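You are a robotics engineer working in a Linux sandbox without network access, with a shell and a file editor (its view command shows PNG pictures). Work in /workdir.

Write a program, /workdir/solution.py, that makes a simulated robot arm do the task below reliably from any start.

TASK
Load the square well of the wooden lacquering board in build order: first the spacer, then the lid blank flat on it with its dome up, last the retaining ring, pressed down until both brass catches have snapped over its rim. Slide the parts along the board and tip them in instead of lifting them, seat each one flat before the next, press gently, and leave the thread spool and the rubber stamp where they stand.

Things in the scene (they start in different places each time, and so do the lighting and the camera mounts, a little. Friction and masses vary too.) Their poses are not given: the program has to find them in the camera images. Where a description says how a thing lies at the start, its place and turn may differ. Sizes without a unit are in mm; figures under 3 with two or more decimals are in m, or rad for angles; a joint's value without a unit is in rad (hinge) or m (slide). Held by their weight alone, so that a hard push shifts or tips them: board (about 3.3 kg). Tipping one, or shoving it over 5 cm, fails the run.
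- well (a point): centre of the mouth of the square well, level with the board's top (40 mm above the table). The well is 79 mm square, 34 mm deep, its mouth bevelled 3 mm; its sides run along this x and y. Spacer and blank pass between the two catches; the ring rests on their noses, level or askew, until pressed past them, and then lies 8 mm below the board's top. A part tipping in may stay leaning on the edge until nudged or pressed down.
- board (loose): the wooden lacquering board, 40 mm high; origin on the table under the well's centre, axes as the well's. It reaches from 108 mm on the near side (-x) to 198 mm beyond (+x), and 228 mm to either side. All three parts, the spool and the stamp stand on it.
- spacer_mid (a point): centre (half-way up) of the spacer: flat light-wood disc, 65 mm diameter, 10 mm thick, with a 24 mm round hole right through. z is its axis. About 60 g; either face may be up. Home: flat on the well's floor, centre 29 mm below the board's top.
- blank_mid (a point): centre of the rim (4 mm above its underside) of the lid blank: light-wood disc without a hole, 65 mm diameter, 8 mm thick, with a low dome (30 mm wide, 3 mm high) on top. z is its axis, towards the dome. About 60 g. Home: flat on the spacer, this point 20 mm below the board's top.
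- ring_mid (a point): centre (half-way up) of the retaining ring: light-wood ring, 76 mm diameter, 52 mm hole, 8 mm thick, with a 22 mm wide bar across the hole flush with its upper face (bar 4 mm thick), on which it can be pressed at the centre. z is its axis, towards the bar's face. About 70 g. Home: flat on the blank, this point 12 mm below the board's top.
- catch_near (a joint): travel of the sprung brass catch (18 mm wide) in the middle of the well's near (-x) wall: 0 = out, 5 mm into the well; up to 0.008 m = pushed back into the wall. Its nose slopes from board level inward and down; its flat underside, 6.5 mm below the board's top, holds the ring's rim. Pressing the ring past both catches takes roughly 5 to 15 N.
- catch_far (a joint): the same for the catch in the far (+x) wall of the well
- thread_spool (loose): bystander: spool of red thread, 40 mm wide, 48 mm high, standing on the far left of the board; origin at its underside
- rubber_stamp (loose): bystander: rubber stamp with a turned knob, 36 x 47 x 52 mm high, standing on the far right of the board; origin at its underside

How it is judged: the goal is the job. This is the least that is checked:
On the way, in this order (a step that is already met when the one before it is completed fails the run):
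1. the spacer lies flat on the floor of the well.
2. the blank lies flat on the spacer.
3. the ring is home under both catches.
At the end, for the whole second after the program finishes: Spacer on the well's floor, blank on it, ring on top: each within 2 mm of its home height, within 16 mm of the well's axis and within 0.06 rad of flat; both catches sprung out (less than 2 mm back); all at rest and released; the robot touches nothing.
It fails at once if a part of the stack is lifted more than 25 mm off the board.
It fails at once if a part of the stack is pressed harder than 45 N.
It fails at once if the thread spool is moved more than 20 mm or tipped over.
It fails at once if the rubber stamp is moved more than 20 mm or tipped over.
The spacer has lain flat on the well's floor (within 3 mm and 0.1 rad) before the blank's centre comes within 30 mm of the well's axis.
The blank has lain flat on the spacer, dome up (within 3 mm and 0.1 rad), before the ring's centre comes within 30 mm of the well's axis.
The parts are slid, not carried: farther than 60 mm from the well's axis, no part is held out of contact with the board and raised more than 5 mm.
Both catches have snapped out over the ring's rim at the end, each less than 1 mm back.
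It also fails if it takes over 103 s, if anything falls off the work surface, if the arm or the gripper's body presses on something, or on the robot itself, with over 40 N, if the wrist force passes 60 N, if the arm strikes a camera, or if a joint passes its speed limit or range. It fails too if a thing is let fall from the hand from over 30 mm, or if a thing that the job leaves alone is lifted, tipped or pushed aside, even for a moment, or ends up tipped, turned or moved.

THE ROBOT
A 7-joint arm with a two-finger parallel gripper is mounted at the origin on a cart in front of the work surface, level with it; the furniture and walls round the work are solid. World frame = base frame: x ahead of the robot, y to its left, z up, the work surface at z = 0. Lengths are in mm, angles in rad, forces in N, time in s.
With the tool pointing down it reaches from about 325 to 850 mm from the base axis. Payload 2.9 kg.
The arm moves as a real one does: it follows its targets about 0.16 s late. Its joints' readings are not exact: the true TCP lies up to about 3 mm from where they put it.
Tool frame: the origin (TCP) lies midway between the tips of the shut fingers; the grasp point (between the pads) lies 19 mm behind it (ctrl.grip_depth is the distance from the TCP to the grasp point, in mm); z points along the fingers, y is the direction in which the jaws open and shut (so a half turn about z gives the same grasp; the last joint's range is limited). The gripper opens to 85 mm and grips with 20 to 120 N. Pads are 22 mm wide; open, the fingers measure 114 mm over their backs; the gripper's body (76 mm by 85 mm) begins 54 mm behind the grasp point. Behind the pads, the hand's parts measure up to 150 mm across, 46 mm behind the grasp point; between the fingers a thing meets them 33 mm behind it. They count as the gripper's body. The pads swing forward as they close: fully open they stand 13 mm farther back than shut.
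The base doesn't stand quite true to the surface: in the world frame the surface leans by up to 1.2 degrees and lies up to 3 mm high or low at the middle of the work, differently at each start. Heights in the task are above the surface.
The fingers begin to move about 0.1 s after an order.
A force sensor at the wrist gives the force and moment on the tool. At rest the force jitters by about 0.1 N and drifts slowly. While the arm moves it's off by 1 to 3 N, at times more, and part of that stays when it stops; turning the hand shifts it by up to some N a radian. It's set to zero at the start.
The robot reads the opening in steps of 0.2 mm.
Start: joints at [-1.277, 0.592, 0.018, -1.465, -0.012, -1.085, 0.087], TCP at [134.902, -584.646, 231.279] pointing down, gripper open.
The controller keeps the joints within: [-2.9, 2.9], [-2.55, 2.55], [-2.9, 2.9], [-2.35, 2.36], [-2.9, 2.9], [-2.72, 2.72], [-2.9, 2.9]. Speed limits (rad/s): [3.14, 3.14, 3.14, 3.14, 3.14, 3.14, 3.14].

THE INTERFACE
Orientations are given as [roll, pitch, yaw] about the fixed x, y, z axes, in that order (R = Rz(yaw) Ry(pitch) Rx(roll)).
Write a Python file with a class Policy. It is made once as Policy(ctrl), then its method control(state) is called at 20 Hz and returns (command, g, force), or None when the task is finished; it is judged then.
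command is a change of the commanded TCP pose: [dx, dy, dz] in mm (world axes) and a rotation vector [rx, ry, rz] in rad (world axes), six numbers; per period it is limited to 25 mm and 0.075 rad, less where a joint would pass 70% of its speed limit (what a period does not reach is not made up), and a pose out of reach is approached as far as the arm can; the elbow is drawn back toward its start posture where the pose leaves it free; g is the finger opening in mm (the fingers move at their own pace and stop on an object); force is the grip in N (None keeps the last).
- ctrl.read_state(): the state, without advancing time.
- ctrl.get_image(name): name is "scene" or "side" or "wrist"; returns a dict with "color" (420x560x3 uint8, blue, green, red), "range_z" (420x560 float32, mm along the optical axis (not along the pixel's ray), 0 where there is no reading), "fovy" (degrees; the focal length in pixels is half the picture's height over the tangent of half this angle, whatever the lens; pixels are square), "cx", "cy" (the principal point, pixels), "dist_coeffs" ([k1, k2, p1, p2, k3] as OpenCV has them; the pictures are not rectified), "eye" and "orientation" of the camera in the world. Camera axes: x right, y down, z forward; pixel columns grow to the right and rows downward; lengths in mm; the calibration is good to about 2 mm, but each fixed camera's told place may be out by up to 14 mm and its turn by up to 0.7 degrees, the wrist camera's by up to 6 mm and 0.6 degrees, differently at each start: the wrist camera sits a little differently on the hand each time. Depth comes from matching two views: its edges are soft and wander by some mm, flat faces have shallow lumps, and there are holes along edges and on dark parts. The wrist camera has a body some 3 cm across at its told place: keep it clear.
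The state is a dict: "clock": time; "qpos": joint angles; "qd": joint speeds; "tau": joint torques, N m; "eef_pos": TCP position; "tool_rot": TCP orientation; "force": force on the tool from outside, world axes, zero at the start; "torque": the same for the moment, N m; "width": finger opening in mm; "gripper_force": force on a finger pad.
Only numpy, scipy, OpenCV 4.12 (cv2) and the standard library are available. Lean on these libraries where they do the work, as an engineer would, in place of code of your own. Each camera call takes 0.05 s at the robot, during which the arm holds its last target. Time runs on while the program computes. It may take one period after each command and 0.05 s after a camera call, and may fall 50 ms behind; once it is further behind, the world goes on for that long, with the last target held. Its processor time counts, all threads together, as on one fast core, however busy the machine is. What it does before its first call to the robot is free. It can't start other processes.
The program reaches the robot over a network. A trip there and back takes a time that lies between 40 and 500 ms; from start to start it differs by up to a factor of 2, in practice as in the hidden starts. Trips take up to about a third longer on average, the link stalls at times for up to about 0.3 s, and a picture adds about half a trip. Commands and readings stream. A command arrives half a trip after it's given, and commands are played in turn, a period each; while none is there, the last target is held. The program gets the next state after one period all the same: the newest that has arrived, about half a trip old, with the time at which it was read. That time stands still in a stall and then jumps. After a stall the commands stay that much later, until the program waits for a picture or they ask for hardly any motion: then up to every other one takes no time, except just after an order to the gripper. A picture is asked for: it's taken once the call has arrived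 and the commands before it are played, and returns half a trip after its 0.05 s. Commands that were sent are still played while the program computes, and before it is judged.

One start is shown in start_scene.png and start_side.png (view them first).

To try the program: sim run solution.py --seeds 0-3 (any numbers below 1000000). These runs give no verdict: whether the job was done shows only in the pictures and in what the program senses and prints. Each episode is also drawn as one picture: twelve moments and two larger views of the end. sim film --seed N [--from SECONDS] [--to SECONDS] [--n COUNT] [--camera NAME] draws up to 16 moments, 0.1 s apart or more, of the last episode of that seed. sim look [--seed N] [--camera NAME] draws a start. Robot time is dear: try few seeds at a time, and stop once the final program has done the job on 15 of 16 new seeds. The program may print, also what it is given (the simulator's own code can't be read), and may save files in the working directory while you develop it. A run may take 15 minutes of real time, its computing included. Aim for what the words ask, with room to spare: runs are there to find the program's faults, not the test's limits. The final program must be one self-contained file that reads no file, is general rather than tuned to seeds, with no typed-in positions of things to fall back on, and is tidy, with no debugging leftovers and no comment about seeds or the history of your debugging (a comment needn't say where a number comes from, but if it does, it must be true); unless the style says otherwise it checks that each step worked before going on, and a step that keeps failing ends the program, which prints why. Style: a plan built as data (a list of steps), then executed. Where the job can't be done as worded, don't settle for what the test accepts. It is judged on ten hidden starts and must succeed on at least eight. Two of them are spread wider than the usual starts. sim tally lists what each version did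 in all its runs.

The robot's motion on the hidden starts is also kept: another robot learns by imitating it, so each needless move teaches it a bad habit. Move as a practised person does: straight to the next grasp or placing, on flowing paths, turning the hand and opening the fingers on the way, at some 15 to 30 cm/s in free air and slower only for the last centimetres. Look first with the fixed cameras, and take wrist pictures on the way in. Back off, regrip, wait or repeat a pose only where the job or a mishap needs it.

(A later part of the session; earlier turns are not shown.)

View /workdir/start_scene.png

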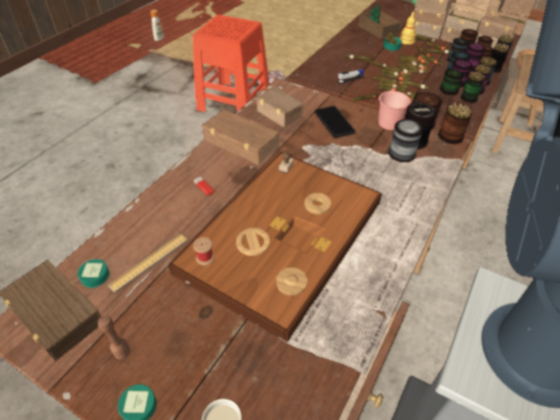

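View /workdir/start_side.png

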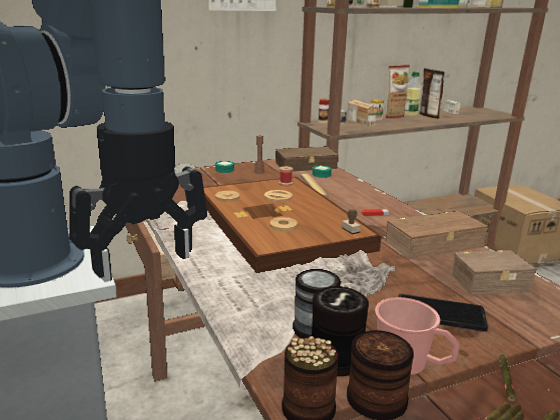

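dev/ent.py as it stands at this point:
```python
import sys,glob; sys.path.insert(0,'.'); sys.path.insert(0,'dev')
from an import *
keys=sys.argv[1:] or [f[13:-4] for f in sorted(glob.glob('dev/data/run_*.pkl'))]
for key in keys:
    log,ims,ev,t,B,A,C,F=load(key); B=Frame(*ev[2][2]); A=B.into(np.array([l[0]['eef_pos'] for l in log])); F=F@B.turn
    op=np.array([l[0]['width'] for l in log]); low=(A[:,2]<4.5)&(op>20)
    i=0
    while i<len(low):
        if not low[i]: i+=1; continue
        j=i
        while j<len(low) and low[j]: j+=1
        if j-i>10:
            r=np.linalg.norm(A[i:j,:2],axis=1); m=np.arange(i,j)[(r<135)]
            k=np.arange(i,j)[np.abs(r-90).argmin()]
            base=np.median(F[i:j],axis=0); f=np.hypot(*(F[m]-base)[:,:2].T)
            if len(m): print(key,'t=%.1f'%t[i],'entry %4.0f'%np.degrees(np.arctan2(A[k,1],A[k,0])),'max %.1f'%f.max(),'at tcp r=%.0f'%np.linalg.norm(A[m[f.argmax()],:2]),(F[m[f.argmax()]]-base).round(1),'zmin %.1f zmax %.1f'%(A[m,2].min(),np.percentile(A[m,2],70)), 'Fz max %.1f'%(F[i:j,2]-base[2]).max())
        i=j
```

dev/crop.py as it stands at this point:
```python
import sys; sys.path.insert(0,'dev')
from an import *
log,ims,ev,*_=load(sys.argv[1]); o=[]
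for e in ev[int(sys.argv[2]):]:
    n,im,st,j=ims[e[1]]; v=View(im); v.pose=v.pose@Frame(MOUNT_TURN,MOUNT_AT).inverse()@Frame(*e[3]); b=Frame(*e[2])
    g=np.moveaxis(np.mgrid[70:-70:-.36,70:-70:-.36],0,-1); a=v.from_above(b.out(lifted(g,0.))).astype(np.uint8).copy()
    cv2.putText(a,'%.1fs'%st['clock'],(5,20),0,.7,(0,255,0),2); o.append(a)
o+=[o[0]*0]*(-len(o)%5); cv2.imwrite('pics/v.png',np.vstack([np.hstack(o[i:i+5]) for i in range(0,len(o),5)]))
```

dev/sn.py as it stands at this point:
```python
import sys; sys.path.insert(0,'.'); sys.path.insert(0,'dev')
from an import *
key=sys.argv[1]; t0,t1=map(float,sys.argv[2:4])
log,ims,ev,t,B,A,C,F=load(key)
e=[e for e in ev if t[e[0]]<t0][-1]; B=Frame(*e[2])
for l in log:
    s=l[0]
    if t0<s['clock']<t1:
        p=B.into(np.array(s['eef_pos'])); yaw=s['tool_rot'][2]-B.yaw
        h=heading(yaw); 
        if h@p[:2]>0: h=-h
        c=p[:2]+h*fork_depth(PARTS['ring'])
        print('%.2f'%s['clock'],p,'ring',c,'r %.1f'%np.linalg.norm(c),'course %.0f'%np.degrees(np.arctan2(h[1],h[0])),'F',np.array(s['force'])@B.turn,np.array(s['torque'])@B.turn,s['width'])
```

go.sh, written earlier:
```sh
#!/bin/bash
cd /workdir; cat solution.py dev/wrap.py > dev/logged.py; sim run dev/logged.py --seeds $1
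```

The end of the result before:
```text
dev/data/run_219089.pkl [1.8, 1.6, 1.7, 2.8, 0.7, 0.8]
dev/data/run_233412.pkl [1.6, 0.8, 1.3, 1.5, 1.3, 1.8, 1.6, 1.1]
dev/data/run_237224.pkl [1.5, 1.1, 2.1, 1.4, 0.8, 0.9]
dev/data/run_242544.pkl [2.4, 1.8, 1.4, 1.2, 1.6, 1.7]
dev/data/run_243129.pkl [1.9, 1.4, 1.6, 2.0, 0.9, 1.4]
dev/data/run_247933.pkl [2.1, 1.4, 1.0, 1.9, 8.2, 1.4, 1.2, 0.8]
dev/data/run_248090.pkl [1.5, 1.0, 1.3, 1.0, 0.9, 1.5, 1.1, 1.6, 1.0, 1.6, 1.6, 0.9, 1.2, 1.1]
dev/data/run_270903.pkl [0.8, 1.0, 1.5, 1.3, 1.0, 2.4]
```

```bash
cd /workdir && grep -E "229318|242455" dev/data/keys.txt; S=$(grep 229318 dev/data/keys.txt | grep -oE "^[^0-9]*[0-9]+" | grep -oE "[0-9]+$"); echo $S; head -3 dev/data/keys.txt
```

```text
seed 24: ran (1.61 s)	    key 229318 [ 136.4 -584.3  230.9]
seed 27: ran (1.54 s)	    key 242455 [ 136.1 -583.2  225.2]
24
seed 4: ran (1.58 s)	    key 259339 [ 136.  -584.3  230.9]
seed 5: ran (1.8 s)	    key 248682 [ 135.2 -581.1  228.9]
seed 6: ran (1.68 s)	    key 270903 [ 135.  -581.2  228.9]
```

```bash
cd /workdir && cp dev/data/run_247933.pkl dev/data/old_247933.pkl; dev/go.sh 21,24,3
```

```text
seed 21: ran (29.43 s, 0.23 s of it while the program computed)
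  peaks (forces smoothed over 0.04 s; joint_speed as a share of its limit): {'wrist_N': 10.17, 'joint_speed': 0.37}
  printed:
      t=9.2 spacer face [-0.0, 0.0, -24.13] well [536.8  77.7  40.3]
      t=16.5 blank face [0.0, 0.0, -16.01] well [536.7  77.9  40.1]
      t=22.9 ring face [0.21, 0.04, -1.4] well [536.8  77.6  40.3]
      t=28.0 ring face [-0.0, -0.0, -8.06] well [536.8  77.7  40.3]
    Done: the stack is seated and both catches hold the ring.
    key 247933
seed 24: ran (38.4 s, 0.18 s of it while the program computed)
  peaks (forces smoothed over 0.04 s; joint_speed as a share of its limit): {'wrist_N': 5.54, 'joint_speed': 0.35}
  printed:
      t=9.2 spacer face [-0.0, 0.0, -24.26] well [514.   84.1  40.6]
      t=15.7 blank face [0.0, 0.0, -16.13] well [514.1  84.5  40.7]
      t=26.0 ring face [-0.25, -0.01, -0.05] well [514.5  83.8  40.8]
    slide_on_catches ring: it still hangs over the well's edge
      t=31.8 ring face [-0.19, 0.01, -1.59] well [514.3  83.9  40.9]
      t=37.0 ring face [-0.0, -0.0, -8.05] well [514.4  83.8  40.6]
    Done: the stack is seated and both catches hold the ring.
    key 229318
seed 3: ran (34.61 s, 0.18 s of it while the program computed)
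  peaks (forces smoothed over 0.04 s; joint_speed as a share of its limit): {'wrist_N': 10.63, 'joint_speed': 0.33}
  printed:
      t=9.9 spacer face [0.0, -0.0, -24.27] well [467.8  20.1  34.4]
      t=17.5 blank face [0.0, -0.0, -16.04] well [467.2  19.6  34.3]
      t=25.2 ring face [-0.02, -0.0, 7.23] well [467.9  19.9  34.7]
      t=33.2 ring face [0.0, -0.0, -8.23] well [467.6  19.8  34.5]
    Done: the stack is seated and both catches hold the ring.
    key 228505
seed 3 drawn, picture: /workdir/pics/film_49_3.png
seed 21 drawn, picture: /workdir/pics/film_49_21.png
seed 24 drawn, picture: /workdir/pics/film_49_24.png
3 run
```

```bash
cd /workdir && python3 dev/ent.py 247933 229318 228505; python3 dev/an.py 229318 228505 >/dev/null; cp pics/v.png pics/v1.png; python3 dev/crop.py 229318 6; cp pics/v.png pics/v2.png; sim tally | tail -2
```

View /workdir/pics/v1.png

View /workdir/pics/v2.png

```text
247933 t=6.5 entry  -89 max 1.1 at tcp r=97 [-0.   1.1  0.3] zmin 1.8 zmax 2.5 Fz max 0.7
247933 t=13.6 entry   81 max 1.1 at tcp r=37 [ 1.1 -0.3  0.2] zmin 2.2 zmax 2.8 Fz max 0.6
247933 t=19.0 entry   26 max 8.4 at tcp r=59 [8.1 2.1 6.6] zmin 1.9 zmax 2.9 Fz max 6.6
229318 t=6.6 entry    3 max 3.5 at tcp r=71 [ 3.3 -1.3  1.9] zmin 1.8 zmax 2.4 Fz max 1.9
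229318 t=11.9 entry  -71 max 0.8 at tcp r=50 [ 0.3 -0.8 -0. ] zmin 2.0 zmax 2.4 Fz max 0.9
229318 t=19.0 entry   77 max 1.5 at tcp r=97 [0.2 1.5 0.5] zmin 1.6 zmax 2.0 Fz max 0.7
229318 t=30.1 entry -178 max 1.0 at tcp r=45 [ 0.9  0.2 -0.2] zmin 1.8 zmax 2.5 Fz max 0.2
228505 t=6.8 entry  106 max 0.9 at tcp r=116 [-0.7  0.6  0.5] zmin 0.8 zmax 2.2 Fz max 0.9
228505 t=13.8 entry   69 max 1.0 at tcp r=91 [-0.6  0.8 -0.6] zmin 1.0 zmax 2.0 Fz max 0.6
228505 t=21.5 entry  -72 max 0.9 at tcp r=45 [ 0.   0.9 -0.6] zmin 1.6 zmax 2.5 Fz max 0.6
version 12, dev/logged.py: 3 runs, on seeds 3,21,24; peak wrist force 11 N, highest fall 7 mm, largest shift of a thing to be left alone 0 mm
The program as it stands hasn't run.
```

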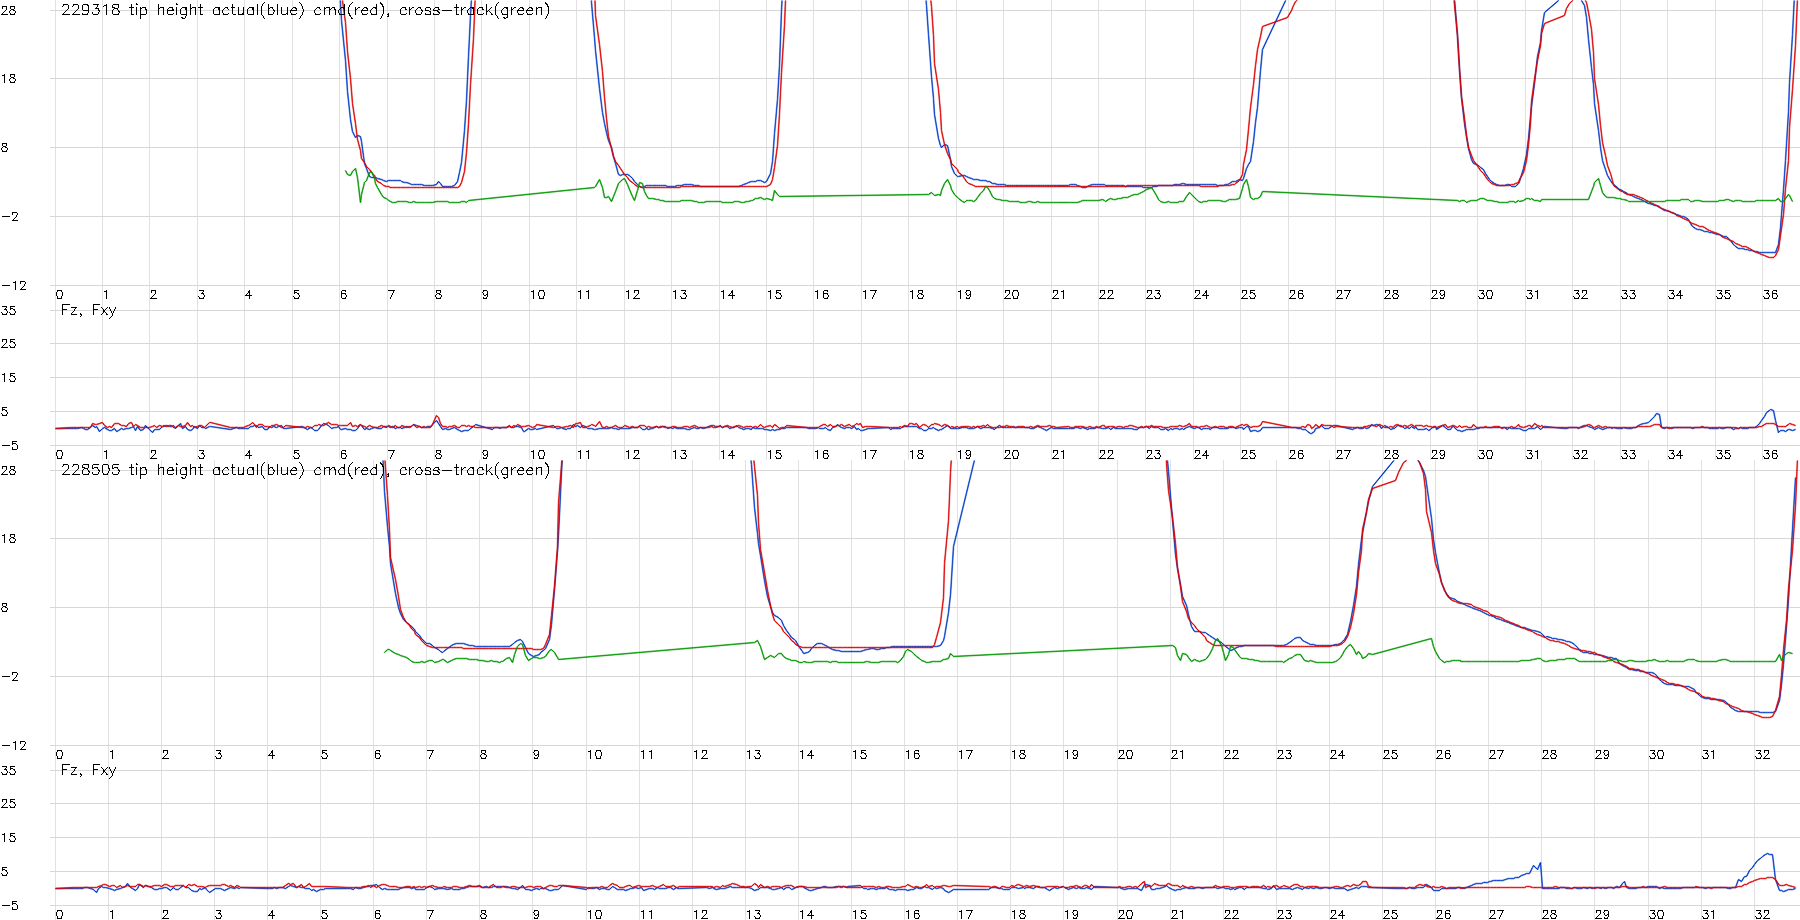

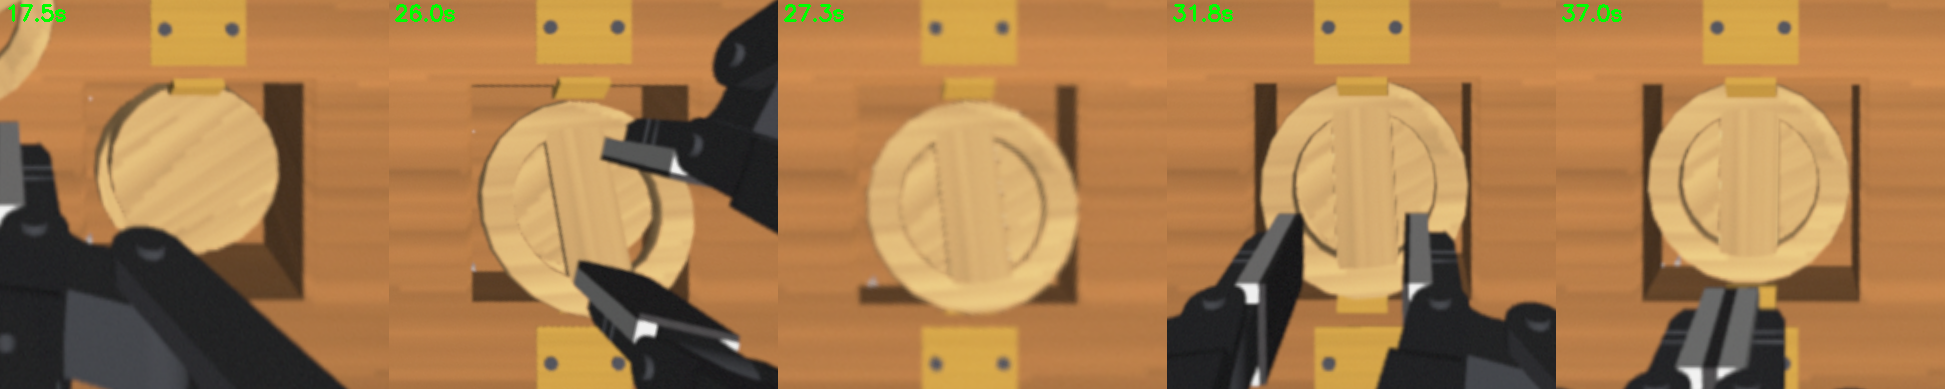

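```bash
cd /workdir && python3 dev/sn.py 247933 20.6 22.4 | cut -c1-110; echo; python3 dev/sn.py 229318 22.9 25.3 | cut -c1-110; sim film --seed 21 --from 21.0 --to 22.2 --n 12 --camera wrist
```

```text
20.61 [96.05 51.69  1.98] ring [56.27 28.75] r 63.2 course -150 F [ 0.63 -0.13  0.07] [ 0.01 -0.02 -0.01] 29.9
20.66 [95.18 50.12  1.87] ring [55.07 27.77] r 61.7 course -151 F [ 0.25 -0.2  -0.32] [ 0.01 -0.03 -0.  ] 29.9
20.70 [94.39 48.82  1.8 ] ring [54.02 26.94] r 60.4 course -152 F [ 0.19  0.09 -0.11] [ 0.01 -0.03 -0.  ] 29.9
20.73 [93.61 47.75  1.72] ring [53.05 26.23] r 59.2 course -152 F [ 0.44 -0.14  0.12] [ 0.01 -0.04 -0.  ] 29.9
20.81 [91.28 45.28  1.57] ring [50.35 24.47] r 56.0 course -153 F [0.85 0.44 0.37] [ 0.02 -0.04  0.01] 29.92
20.86 [89.06 43.56  1.5 ] ring [47.95 23.11] r 53.2 course -154 F [0.44 0.25 0.16] [ 0.01 -0.04 -0.  ] 29.92
20.88 [88.23 42.95  1.49] ring [47.08 22.6 ] r 52.2 course -154 F [ 0.29 -0.22 -0.  ] [ 0.02 -0.05  0.  ] 29.9
20.95 [83.77 40.26  1.56] ring [42.45 20.23] r 47.0 course -154 F [ 0.52 -0.4  -0.05] [ 0.01 -0.03 -0.  ] 29.9
20.99 [80.97 38.76  1.69] ring [39.6  18.86] r 43.9 course -154 F [ 0.63  0.05 -0.22] [ 0.01 -0.04 -0.  ] 29.9
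21.06 [76.18 36.3   2.  ] ring [34.72 16.6 ] r 38.5 course -155 F [ 0.26  0.35 -0.23] [ 0.   -0.03 -0.  ] 29.9
21.11 [72.51 34.49  2.23] ring [31.02 14.82] r 34.4 course -155 F [0.46 0.05 0.26] [ 0.01 -0.02 -0.01] 29.92
21.15 [69.44 32.99  2.41] ring [27.95 13.32] r 31.0 course -155 F [ 0.5   0.19 -0.03] [ 0.01 -0.02 -0.  ] 29.9
21.20 [65.8  31.2   2.55] ring [24.32 11.52] r 26.9 course -155 F [0.57 0.08 0.15] [-0.   -0.02 -0.  ] 29.92
21.24 [62.85 29.72  2.63] ring [21.37 10.03] r 23.6 course -155 F [ 0.48 -0.25  0.48] [-0.01 -0.03 -0.  ] 29.9
21.30 [58.99 27.82  2.67] ring [17.51  8.13] r 19.3 course -155 F [0.35 0.12 0.59] [ 0.04 -0.09  0.01] 29.92
21.35 [56.17 26.41  2.73] ring [14.69  6.71] r 16.2 course -155 F [-0.04 -0.03  0.81] [ 0.04 -0.11  0.  ] 29.9
21.38 [55.01 25.67  2.87] ring [13.55  5.94] r 14.8 course -155 F [2.42 0.62 2.97] [ 0.06 -0.57  0.05] 29.92
21.46 [53.9  24.65  3.66] ring [12.47  4.87] r 13.4 course -154 F [5.96 2.36 5.2 ] [ 0.32 -1.32  0.12] 29.92
21.51 [53.28 24.12  4.  ] ring [11.86  4.3 ] r 12.6 course -154 F [8.38 2.16 6.59] [ 0.33 -1.8   0.16] 29.92
21.55 [51.21 23.38  3.98] ring [9.77 3.63] r 10.4 course -155 F [0.6  0.41 1.84] [ 0.07 -0.08  0.01] 29.92
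21.60 [46.2  21.92  2.43] ring [4.75 2.18] r 5.2 course -155 F [-1.8  -0.66 -0.61] [-0.05  0.12  0.  ] 29.92
21.66 [43.49 20.86  1.71] ring [2.04 1.13] r 2.3 course -155 F [-0.65 -0.06 -0.41] [-0.02  0.05 -0.  ] 29.92
21.70 [42.83 20.35  1.74] ring [1.38 0.62] r 1.5 course -155 F [-0.4   0.18  0.19] [-0.01  0.02  0.  ] 29.92
21.76 [42.12 19.85  1.79] ring [0.65 0.13] r 0.7 course -155 F [ 0.04  0.36 -0.05] [ 0.01  0.   -0.  ] 29.92
21.79 [41.62 19.52  2.05] ring [ 0.15 -0.19] r 0.2 course -155 F [-0.43  0.14 -0.09] [-0.    0.03  0.01] 29.92
21.85 [41.44 19.11  2.74] ring [-0.05 -0.58] r 0.6 course -155 F [0.1  0.16 0.06] [-0.    0.   -0.01] 29.92
21.90 [41.4  18.89  3.16] ring [-0.09 -0.77] r 0.8 course -155 F [-0.01  0.06  0.01] [-0.01  0.02  0.  ] 29.92
21.96 [41.79 18.64  3.52] ring [ 0.29 -1.01] r 1.1 course -155 F [0.28 0.06 0.03] [ 0.01 -0.02 -0.01] 29.92
22.01 [41.69 18.27  3.47] ring [ 0.18 -1.35] r 1.4 course -155 F [ 0.06  0.14 -0.2 ] [-0.01  0.    0.01] 29.92
22.06 [41.61 17.93  3.32] ring [ 0.05 -1.59] r 1.6 course -155 F [ 0.19 -0.18 -0.31] [0.   0.   0.01] 29.92
22.11 [41.9  17.87  3.48] ring [ 0.3  -1.57] r 1.6 course -155 F [-1.   -0.55 -0.14] [-0.03  0.08 -0.  ] 29.92
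22.16 [43.5  18.49  4.56] ring [ 1.93 -1.  ] r 2.2 course -155 F [ 0.01 -0.76 -0.35] [-0.02 -0.04  0.  ] 29.92
22.20 [44.2  19.34  6.24] ring [ 2.67 -0.23] r 2.7 course -155 F [-0.34 -0.13 -0.32] [-0.   -0.02  0.  ] 29.92
22.26 [44.71 20.46  9.19] ring [3.21 0.81] r 3.3 course -155 F [ 0.7   0.34 -0.36] [ 0.04 -0.07  0.  ] 29.92
22.30 [44.03 20.55 11.44] ring [2.54 0.88] r 2.7 course -155 F [-0.21  0.41 -0.69] [0.02 0.03 0.  ] 29.92
22.33 [44.   20.41 13.63] ring [2.51 0.74] r 2.6 course -155 F [-0.68 -0.09 -0.78] [-0.02  0.08  0.  ] 29.92
22.39 [45.16 20.46 18.26] ring [3.67 0.8 ] r 3.8 course -155 F [1.95 0.33 0.33] [ 0.   -0.17  0.01] 29.92

22.91 [ 40.79 112.73   1.96] ring [19.22 72.19] r 74.7 course -118 F [ 0.43 -0.36  0.08] [ 0.02 -0.02  0.01] 2
22.96 [ 39.75 112.63   1.94] ring [18.8  71.78] r 74.2 course -117 F [ 0.27 -0.19  0.22] [ 0.02 -0.02  0.01] 2
23.02 [ 38.52 112.47   1.93] ring [18.31 71.25] r 73.6 course -116 F [0.28 0.33 0.36] [ 0.02 -0.01  0.  ] 29.9
23.07 [ 37.28 112.26   1.9 ] ring [17.8  70.68] r 72.9 course -115 F [ 0.47  0.24 -0.03] [ 0.02 -0.02  0.  ] 2
23.12 [ 36.25 112.     1.89] ring [17.41 70.13] r 72.3 course -114 F [0.6  0.55 0.33] [ 0.06 -0.01  0.01] 29.9
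23.17 [ 35.42 111.36   1.94] ring [17.09 69.26] r 71.3 course -114 F [0.33 0.37 0.12] [ 0.05 -0.    0.  ] 29.9
23.22 [ 34.54 110.21   2.04] ring [16.81 67.86] r 69.9 course -113 F [0.4  0.27 0.24] [ 0.01 -0.    0.  ] 29.9
23.26 [ 33.81 109.35   2.1 ] ring [16.59 66.78] r 68.8 course -112 F [0.36 0.08 0.07] [ 0.01 -0.02 -0.  ] 29.9
23.31 [ 32.86 108.59   2.14] ring [16.27 65.78] r 67.8 course -111 F [ 0.52 -0.14 -0.55] [ 0.01 -0.    0.01] 2
23.37 [ 31.79 107.98   2.17] ring [15.96 64.88] r 66.8 course -110 F [ 0.03  0.04 -0.47] [ 0.02 -0.    0.01] 2
23.41 [ 31.03 107.51   2.19] ring [15.73 64.22] r 66.1 course -109 F [ 0.01 -0.1  -0.18] [ 0.02 -0.01  0.01] 2
23.47 [ 29.95 106.83   2.2 ] ring [15.43 63.28] r 65.1 course -108 F [-0.06  0.06 -0.79] [ 0.01 -0.    0.01] 2
23.51 [ 29.19 106.44   2.21] ring [15.22 62.7 ] r 64.5 course -108 F [ 0.03  0.36 -0.26] [ 0.02 -0.    0.01] 2
23.57 [ 28.11 105.87   2.21] ring [14.91 61.9 ] r 63.7 course -107 F [ 0.12  0.42 -0.27] [ 0.02 -0.01  0.  ] 2
23.61 [ 27.36 105.42   2.23] ring [14.71 61.29] r 63.0 course -106 F [ 0.31  0.17 -0.05] [ 0.04 -0.01  0.01] 2
23.66 [ 26.48 104.69   2.25] ring [14.46 60.37] r 62.1 course -105 F [ 0.47 -0.13 -0.01] [ 0.03 -0.01  0.01] 2
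23.72 [ 25.43 103.45   2.28] ring [14.11 58.96] r 60.6 course -104 F [ 0.65  0.44 -0.3 ] [ 0.03 -0.    0.01] 2
23.77 [ 24.44 101.73   2.36] ring [13.74 57.08] r 58.7 course -103 F [ 0.2   0.56 -0.14] [0.04 0.01 0.  ] 29.9
23.79 [ 24.11 101.14   2.37] ring [13.56 56.45] r 58.1 course -103 F [ 0.38  0.08 -0.29] [ 0.03 -0.03  0.  ] 2
23.86 [22.2  99.03  2.32] ring [12.05 54.25] r 55.6 course -103 F [0.39 0.56 0.06] [ 0.06 -0.01  0.01] 29.92
23.91 [20.89 96.53  2.26] ring [10.88 51.73] r 52.9 course -103 F [0.5  1.43 0.51] [0.12 0.01 0.01] 29.92
23.97 [19.83 91.56  2.25] ring [ 9.84 46.75] r 47.8 course -103 F [0.21 0.43 0.23] [0.06 0.01 0.  ] 29.92
24.02 [19.08 86.56  2.28] ring [ 9.04 41.76] r 42.7 course -103 F [ 0.4   0.34 -0.16] [ 0.04 -0.01  0.  ] 29.9
24.07 [18.3  81.66  2.28] ring [ 8.2  36.87] r 37.8 course -103 F [-0.12  0.46  0.07] [ 0.03 -0.01  0.01] 29.9
24.12 [17.5  76.99  2.27] ring [ 7.34 32.22] r 33.0 course -103 F [-0.22 -0.05  0.21] [ 0.03 -0.    0.01] 29.9
24.18 [16.53 71.83  2.25] ring [ 6.32 27.07] r 27.8 course -103 F [ 0.35 -0.03 -0.28] [0.02 0.   0.  ] 29.92
24.22 [15.83 68.36  2.24] ring [ 5.59 23.6 ] r 24.3 course -103 F [ 0.22 -0.33 -0.19] [ 0.03 -0.    0.01] 29.9
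24.27 [15.01 64.45  2.24] ring [ 4.74 19.7 ] r 20.3 course -103 F [ 0.65  0.38 -0.08] [ 0.03  0.02 -0.  ] 29.9
24.32 [14.23 60.94  2.24] ring [ 3.94 16.2 ] r 16.7 course -103 F [0.58 0.02 0.03] [0.02 0.01 0.  ] 29.92
24.36 [13.67 58.48  2.24] ring [ 3.37 13.73] r 14.1 course -103 F [ 0.29 -0.14 -0.45] [0.02 0.01 0.01] 29.92
24.41 [13.11 55.93  2.22] ring [ 2.79 11.19] r 11.5 course -103 F [ 0.27 -0.08  0.2 ] [ 0.01  0.   -0.  ] 29.9
24.47 [12.59 53.54  2.19] ring [2.28 8.8 ] r 9.1 course -103 F [ 0.39 -0.02  0.1 ] [ 0.02 -0.    0.  ] 29.92
24.52 [12.19 51.91  2.15] ring [1.88 7.16] r 7.4 course -103 F [0.18 0.08 0.29] [ 0.04 -0.01  0.01] 29.92
24.56 [11.87 50.68  2.12] ring [1.57 5.93] r 6.1 course -103 F [ 0.38  0.33 -0.03] [ 0.04 -0.01  0.  ] 29.92
24.62 [11.42 48.84  2.12] ring [1.13 4.1 ] r 4.2 course -103 F [0.32 0.35 0.  ] [ 0.04 -0.02  0.01] 29.92
24.68 [11.15 47.57  2.19] ring [0.86 2.82] r 2.9 course -103 F [ 0.13 -0.01 -0.04] [ 0.04 -0.01  0.  ] 29.92
24.73 [11.   46.46  2.3 ] ring [0.7  1.71] r 1.8 course -103 F [0.26 0.05 0.02] [ 0.04 -0.02  0.  ] 29.92
24.76 [11.03 45.85  2.41] ring [0.72 1.11] r 1.3 course -103 F [0.57 0.11 0.07] [ 0.05 -0.03  0.01] 29.92
24.82 [10.7  44.48  2.6 ] ring [ 0.35 -0.26] r 0.4 course -103 F [0.52 0.09 0.13] [ 0.03 -0.01  0.01] 29.92
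24.87 [10.53 43.72  2.67] ring [ 0.14 -1.  ] r 1.0 course -103 F [0.21 0.19 0.13] [ 0.03 -0.01  0.01] 29.92
24.89 [10.42 43.28  2.73] ring [ 0.   -1.44] r 1.4 course -103 F [ 0.08  0.27 -0.12] [ 0.03 -0.01  0.01] 29.92
24.97 [10.31 42.    2.9 ] ring [-0.23 -2.69] r 2.7 course -103 F [-0.78 -0.13  0.13] [-0.02  0.07 -0.  ] 29.92
25.02 [11.66 41.74  2.88] ring [ 1.04 -2.93] r 3.1 course -103 F [ 0.47 -0.86  0.1 ] [-0.05 -0.02  0.02] 29.92
25.07 [12.56 42.63  3.16] ring [ 1.94 -2.04] r 2.8 course -103 F [ 0.21 -0.72 -0.54] [-0.05  0.02  0.02] 29.92
25.12 [13.71 44.79  4.51] ring [3.16 0.1 ] r 3.2 course -103 F [0.96 0.35 0.4 ] [ 0.02 -0.05  0.  ] 29.92
25.17 [12.98 45.87  5.15] ring [2.5  1.17] r 2.8 course -103 F [0.59 0.4  0.33] [ 0.01 -0.03  0.01] 29.92
25.21 [11.51 46.54  5.6 ] ring [1.08 1.82] r 2.1 course -103 F [-0.08  0.04 -1.02] [0.01 0.02 0.01] 29.92
25.27 [10.39 47.06  8.46] ring [0.04 2.33] r 2.3 course -103 F [-0.24  0.43 -0.74] [0.03 0.   0.01] 29.92
picture: /workdir/pics/part_3_21.png
```

View /workdir/pics/part_3_21.png

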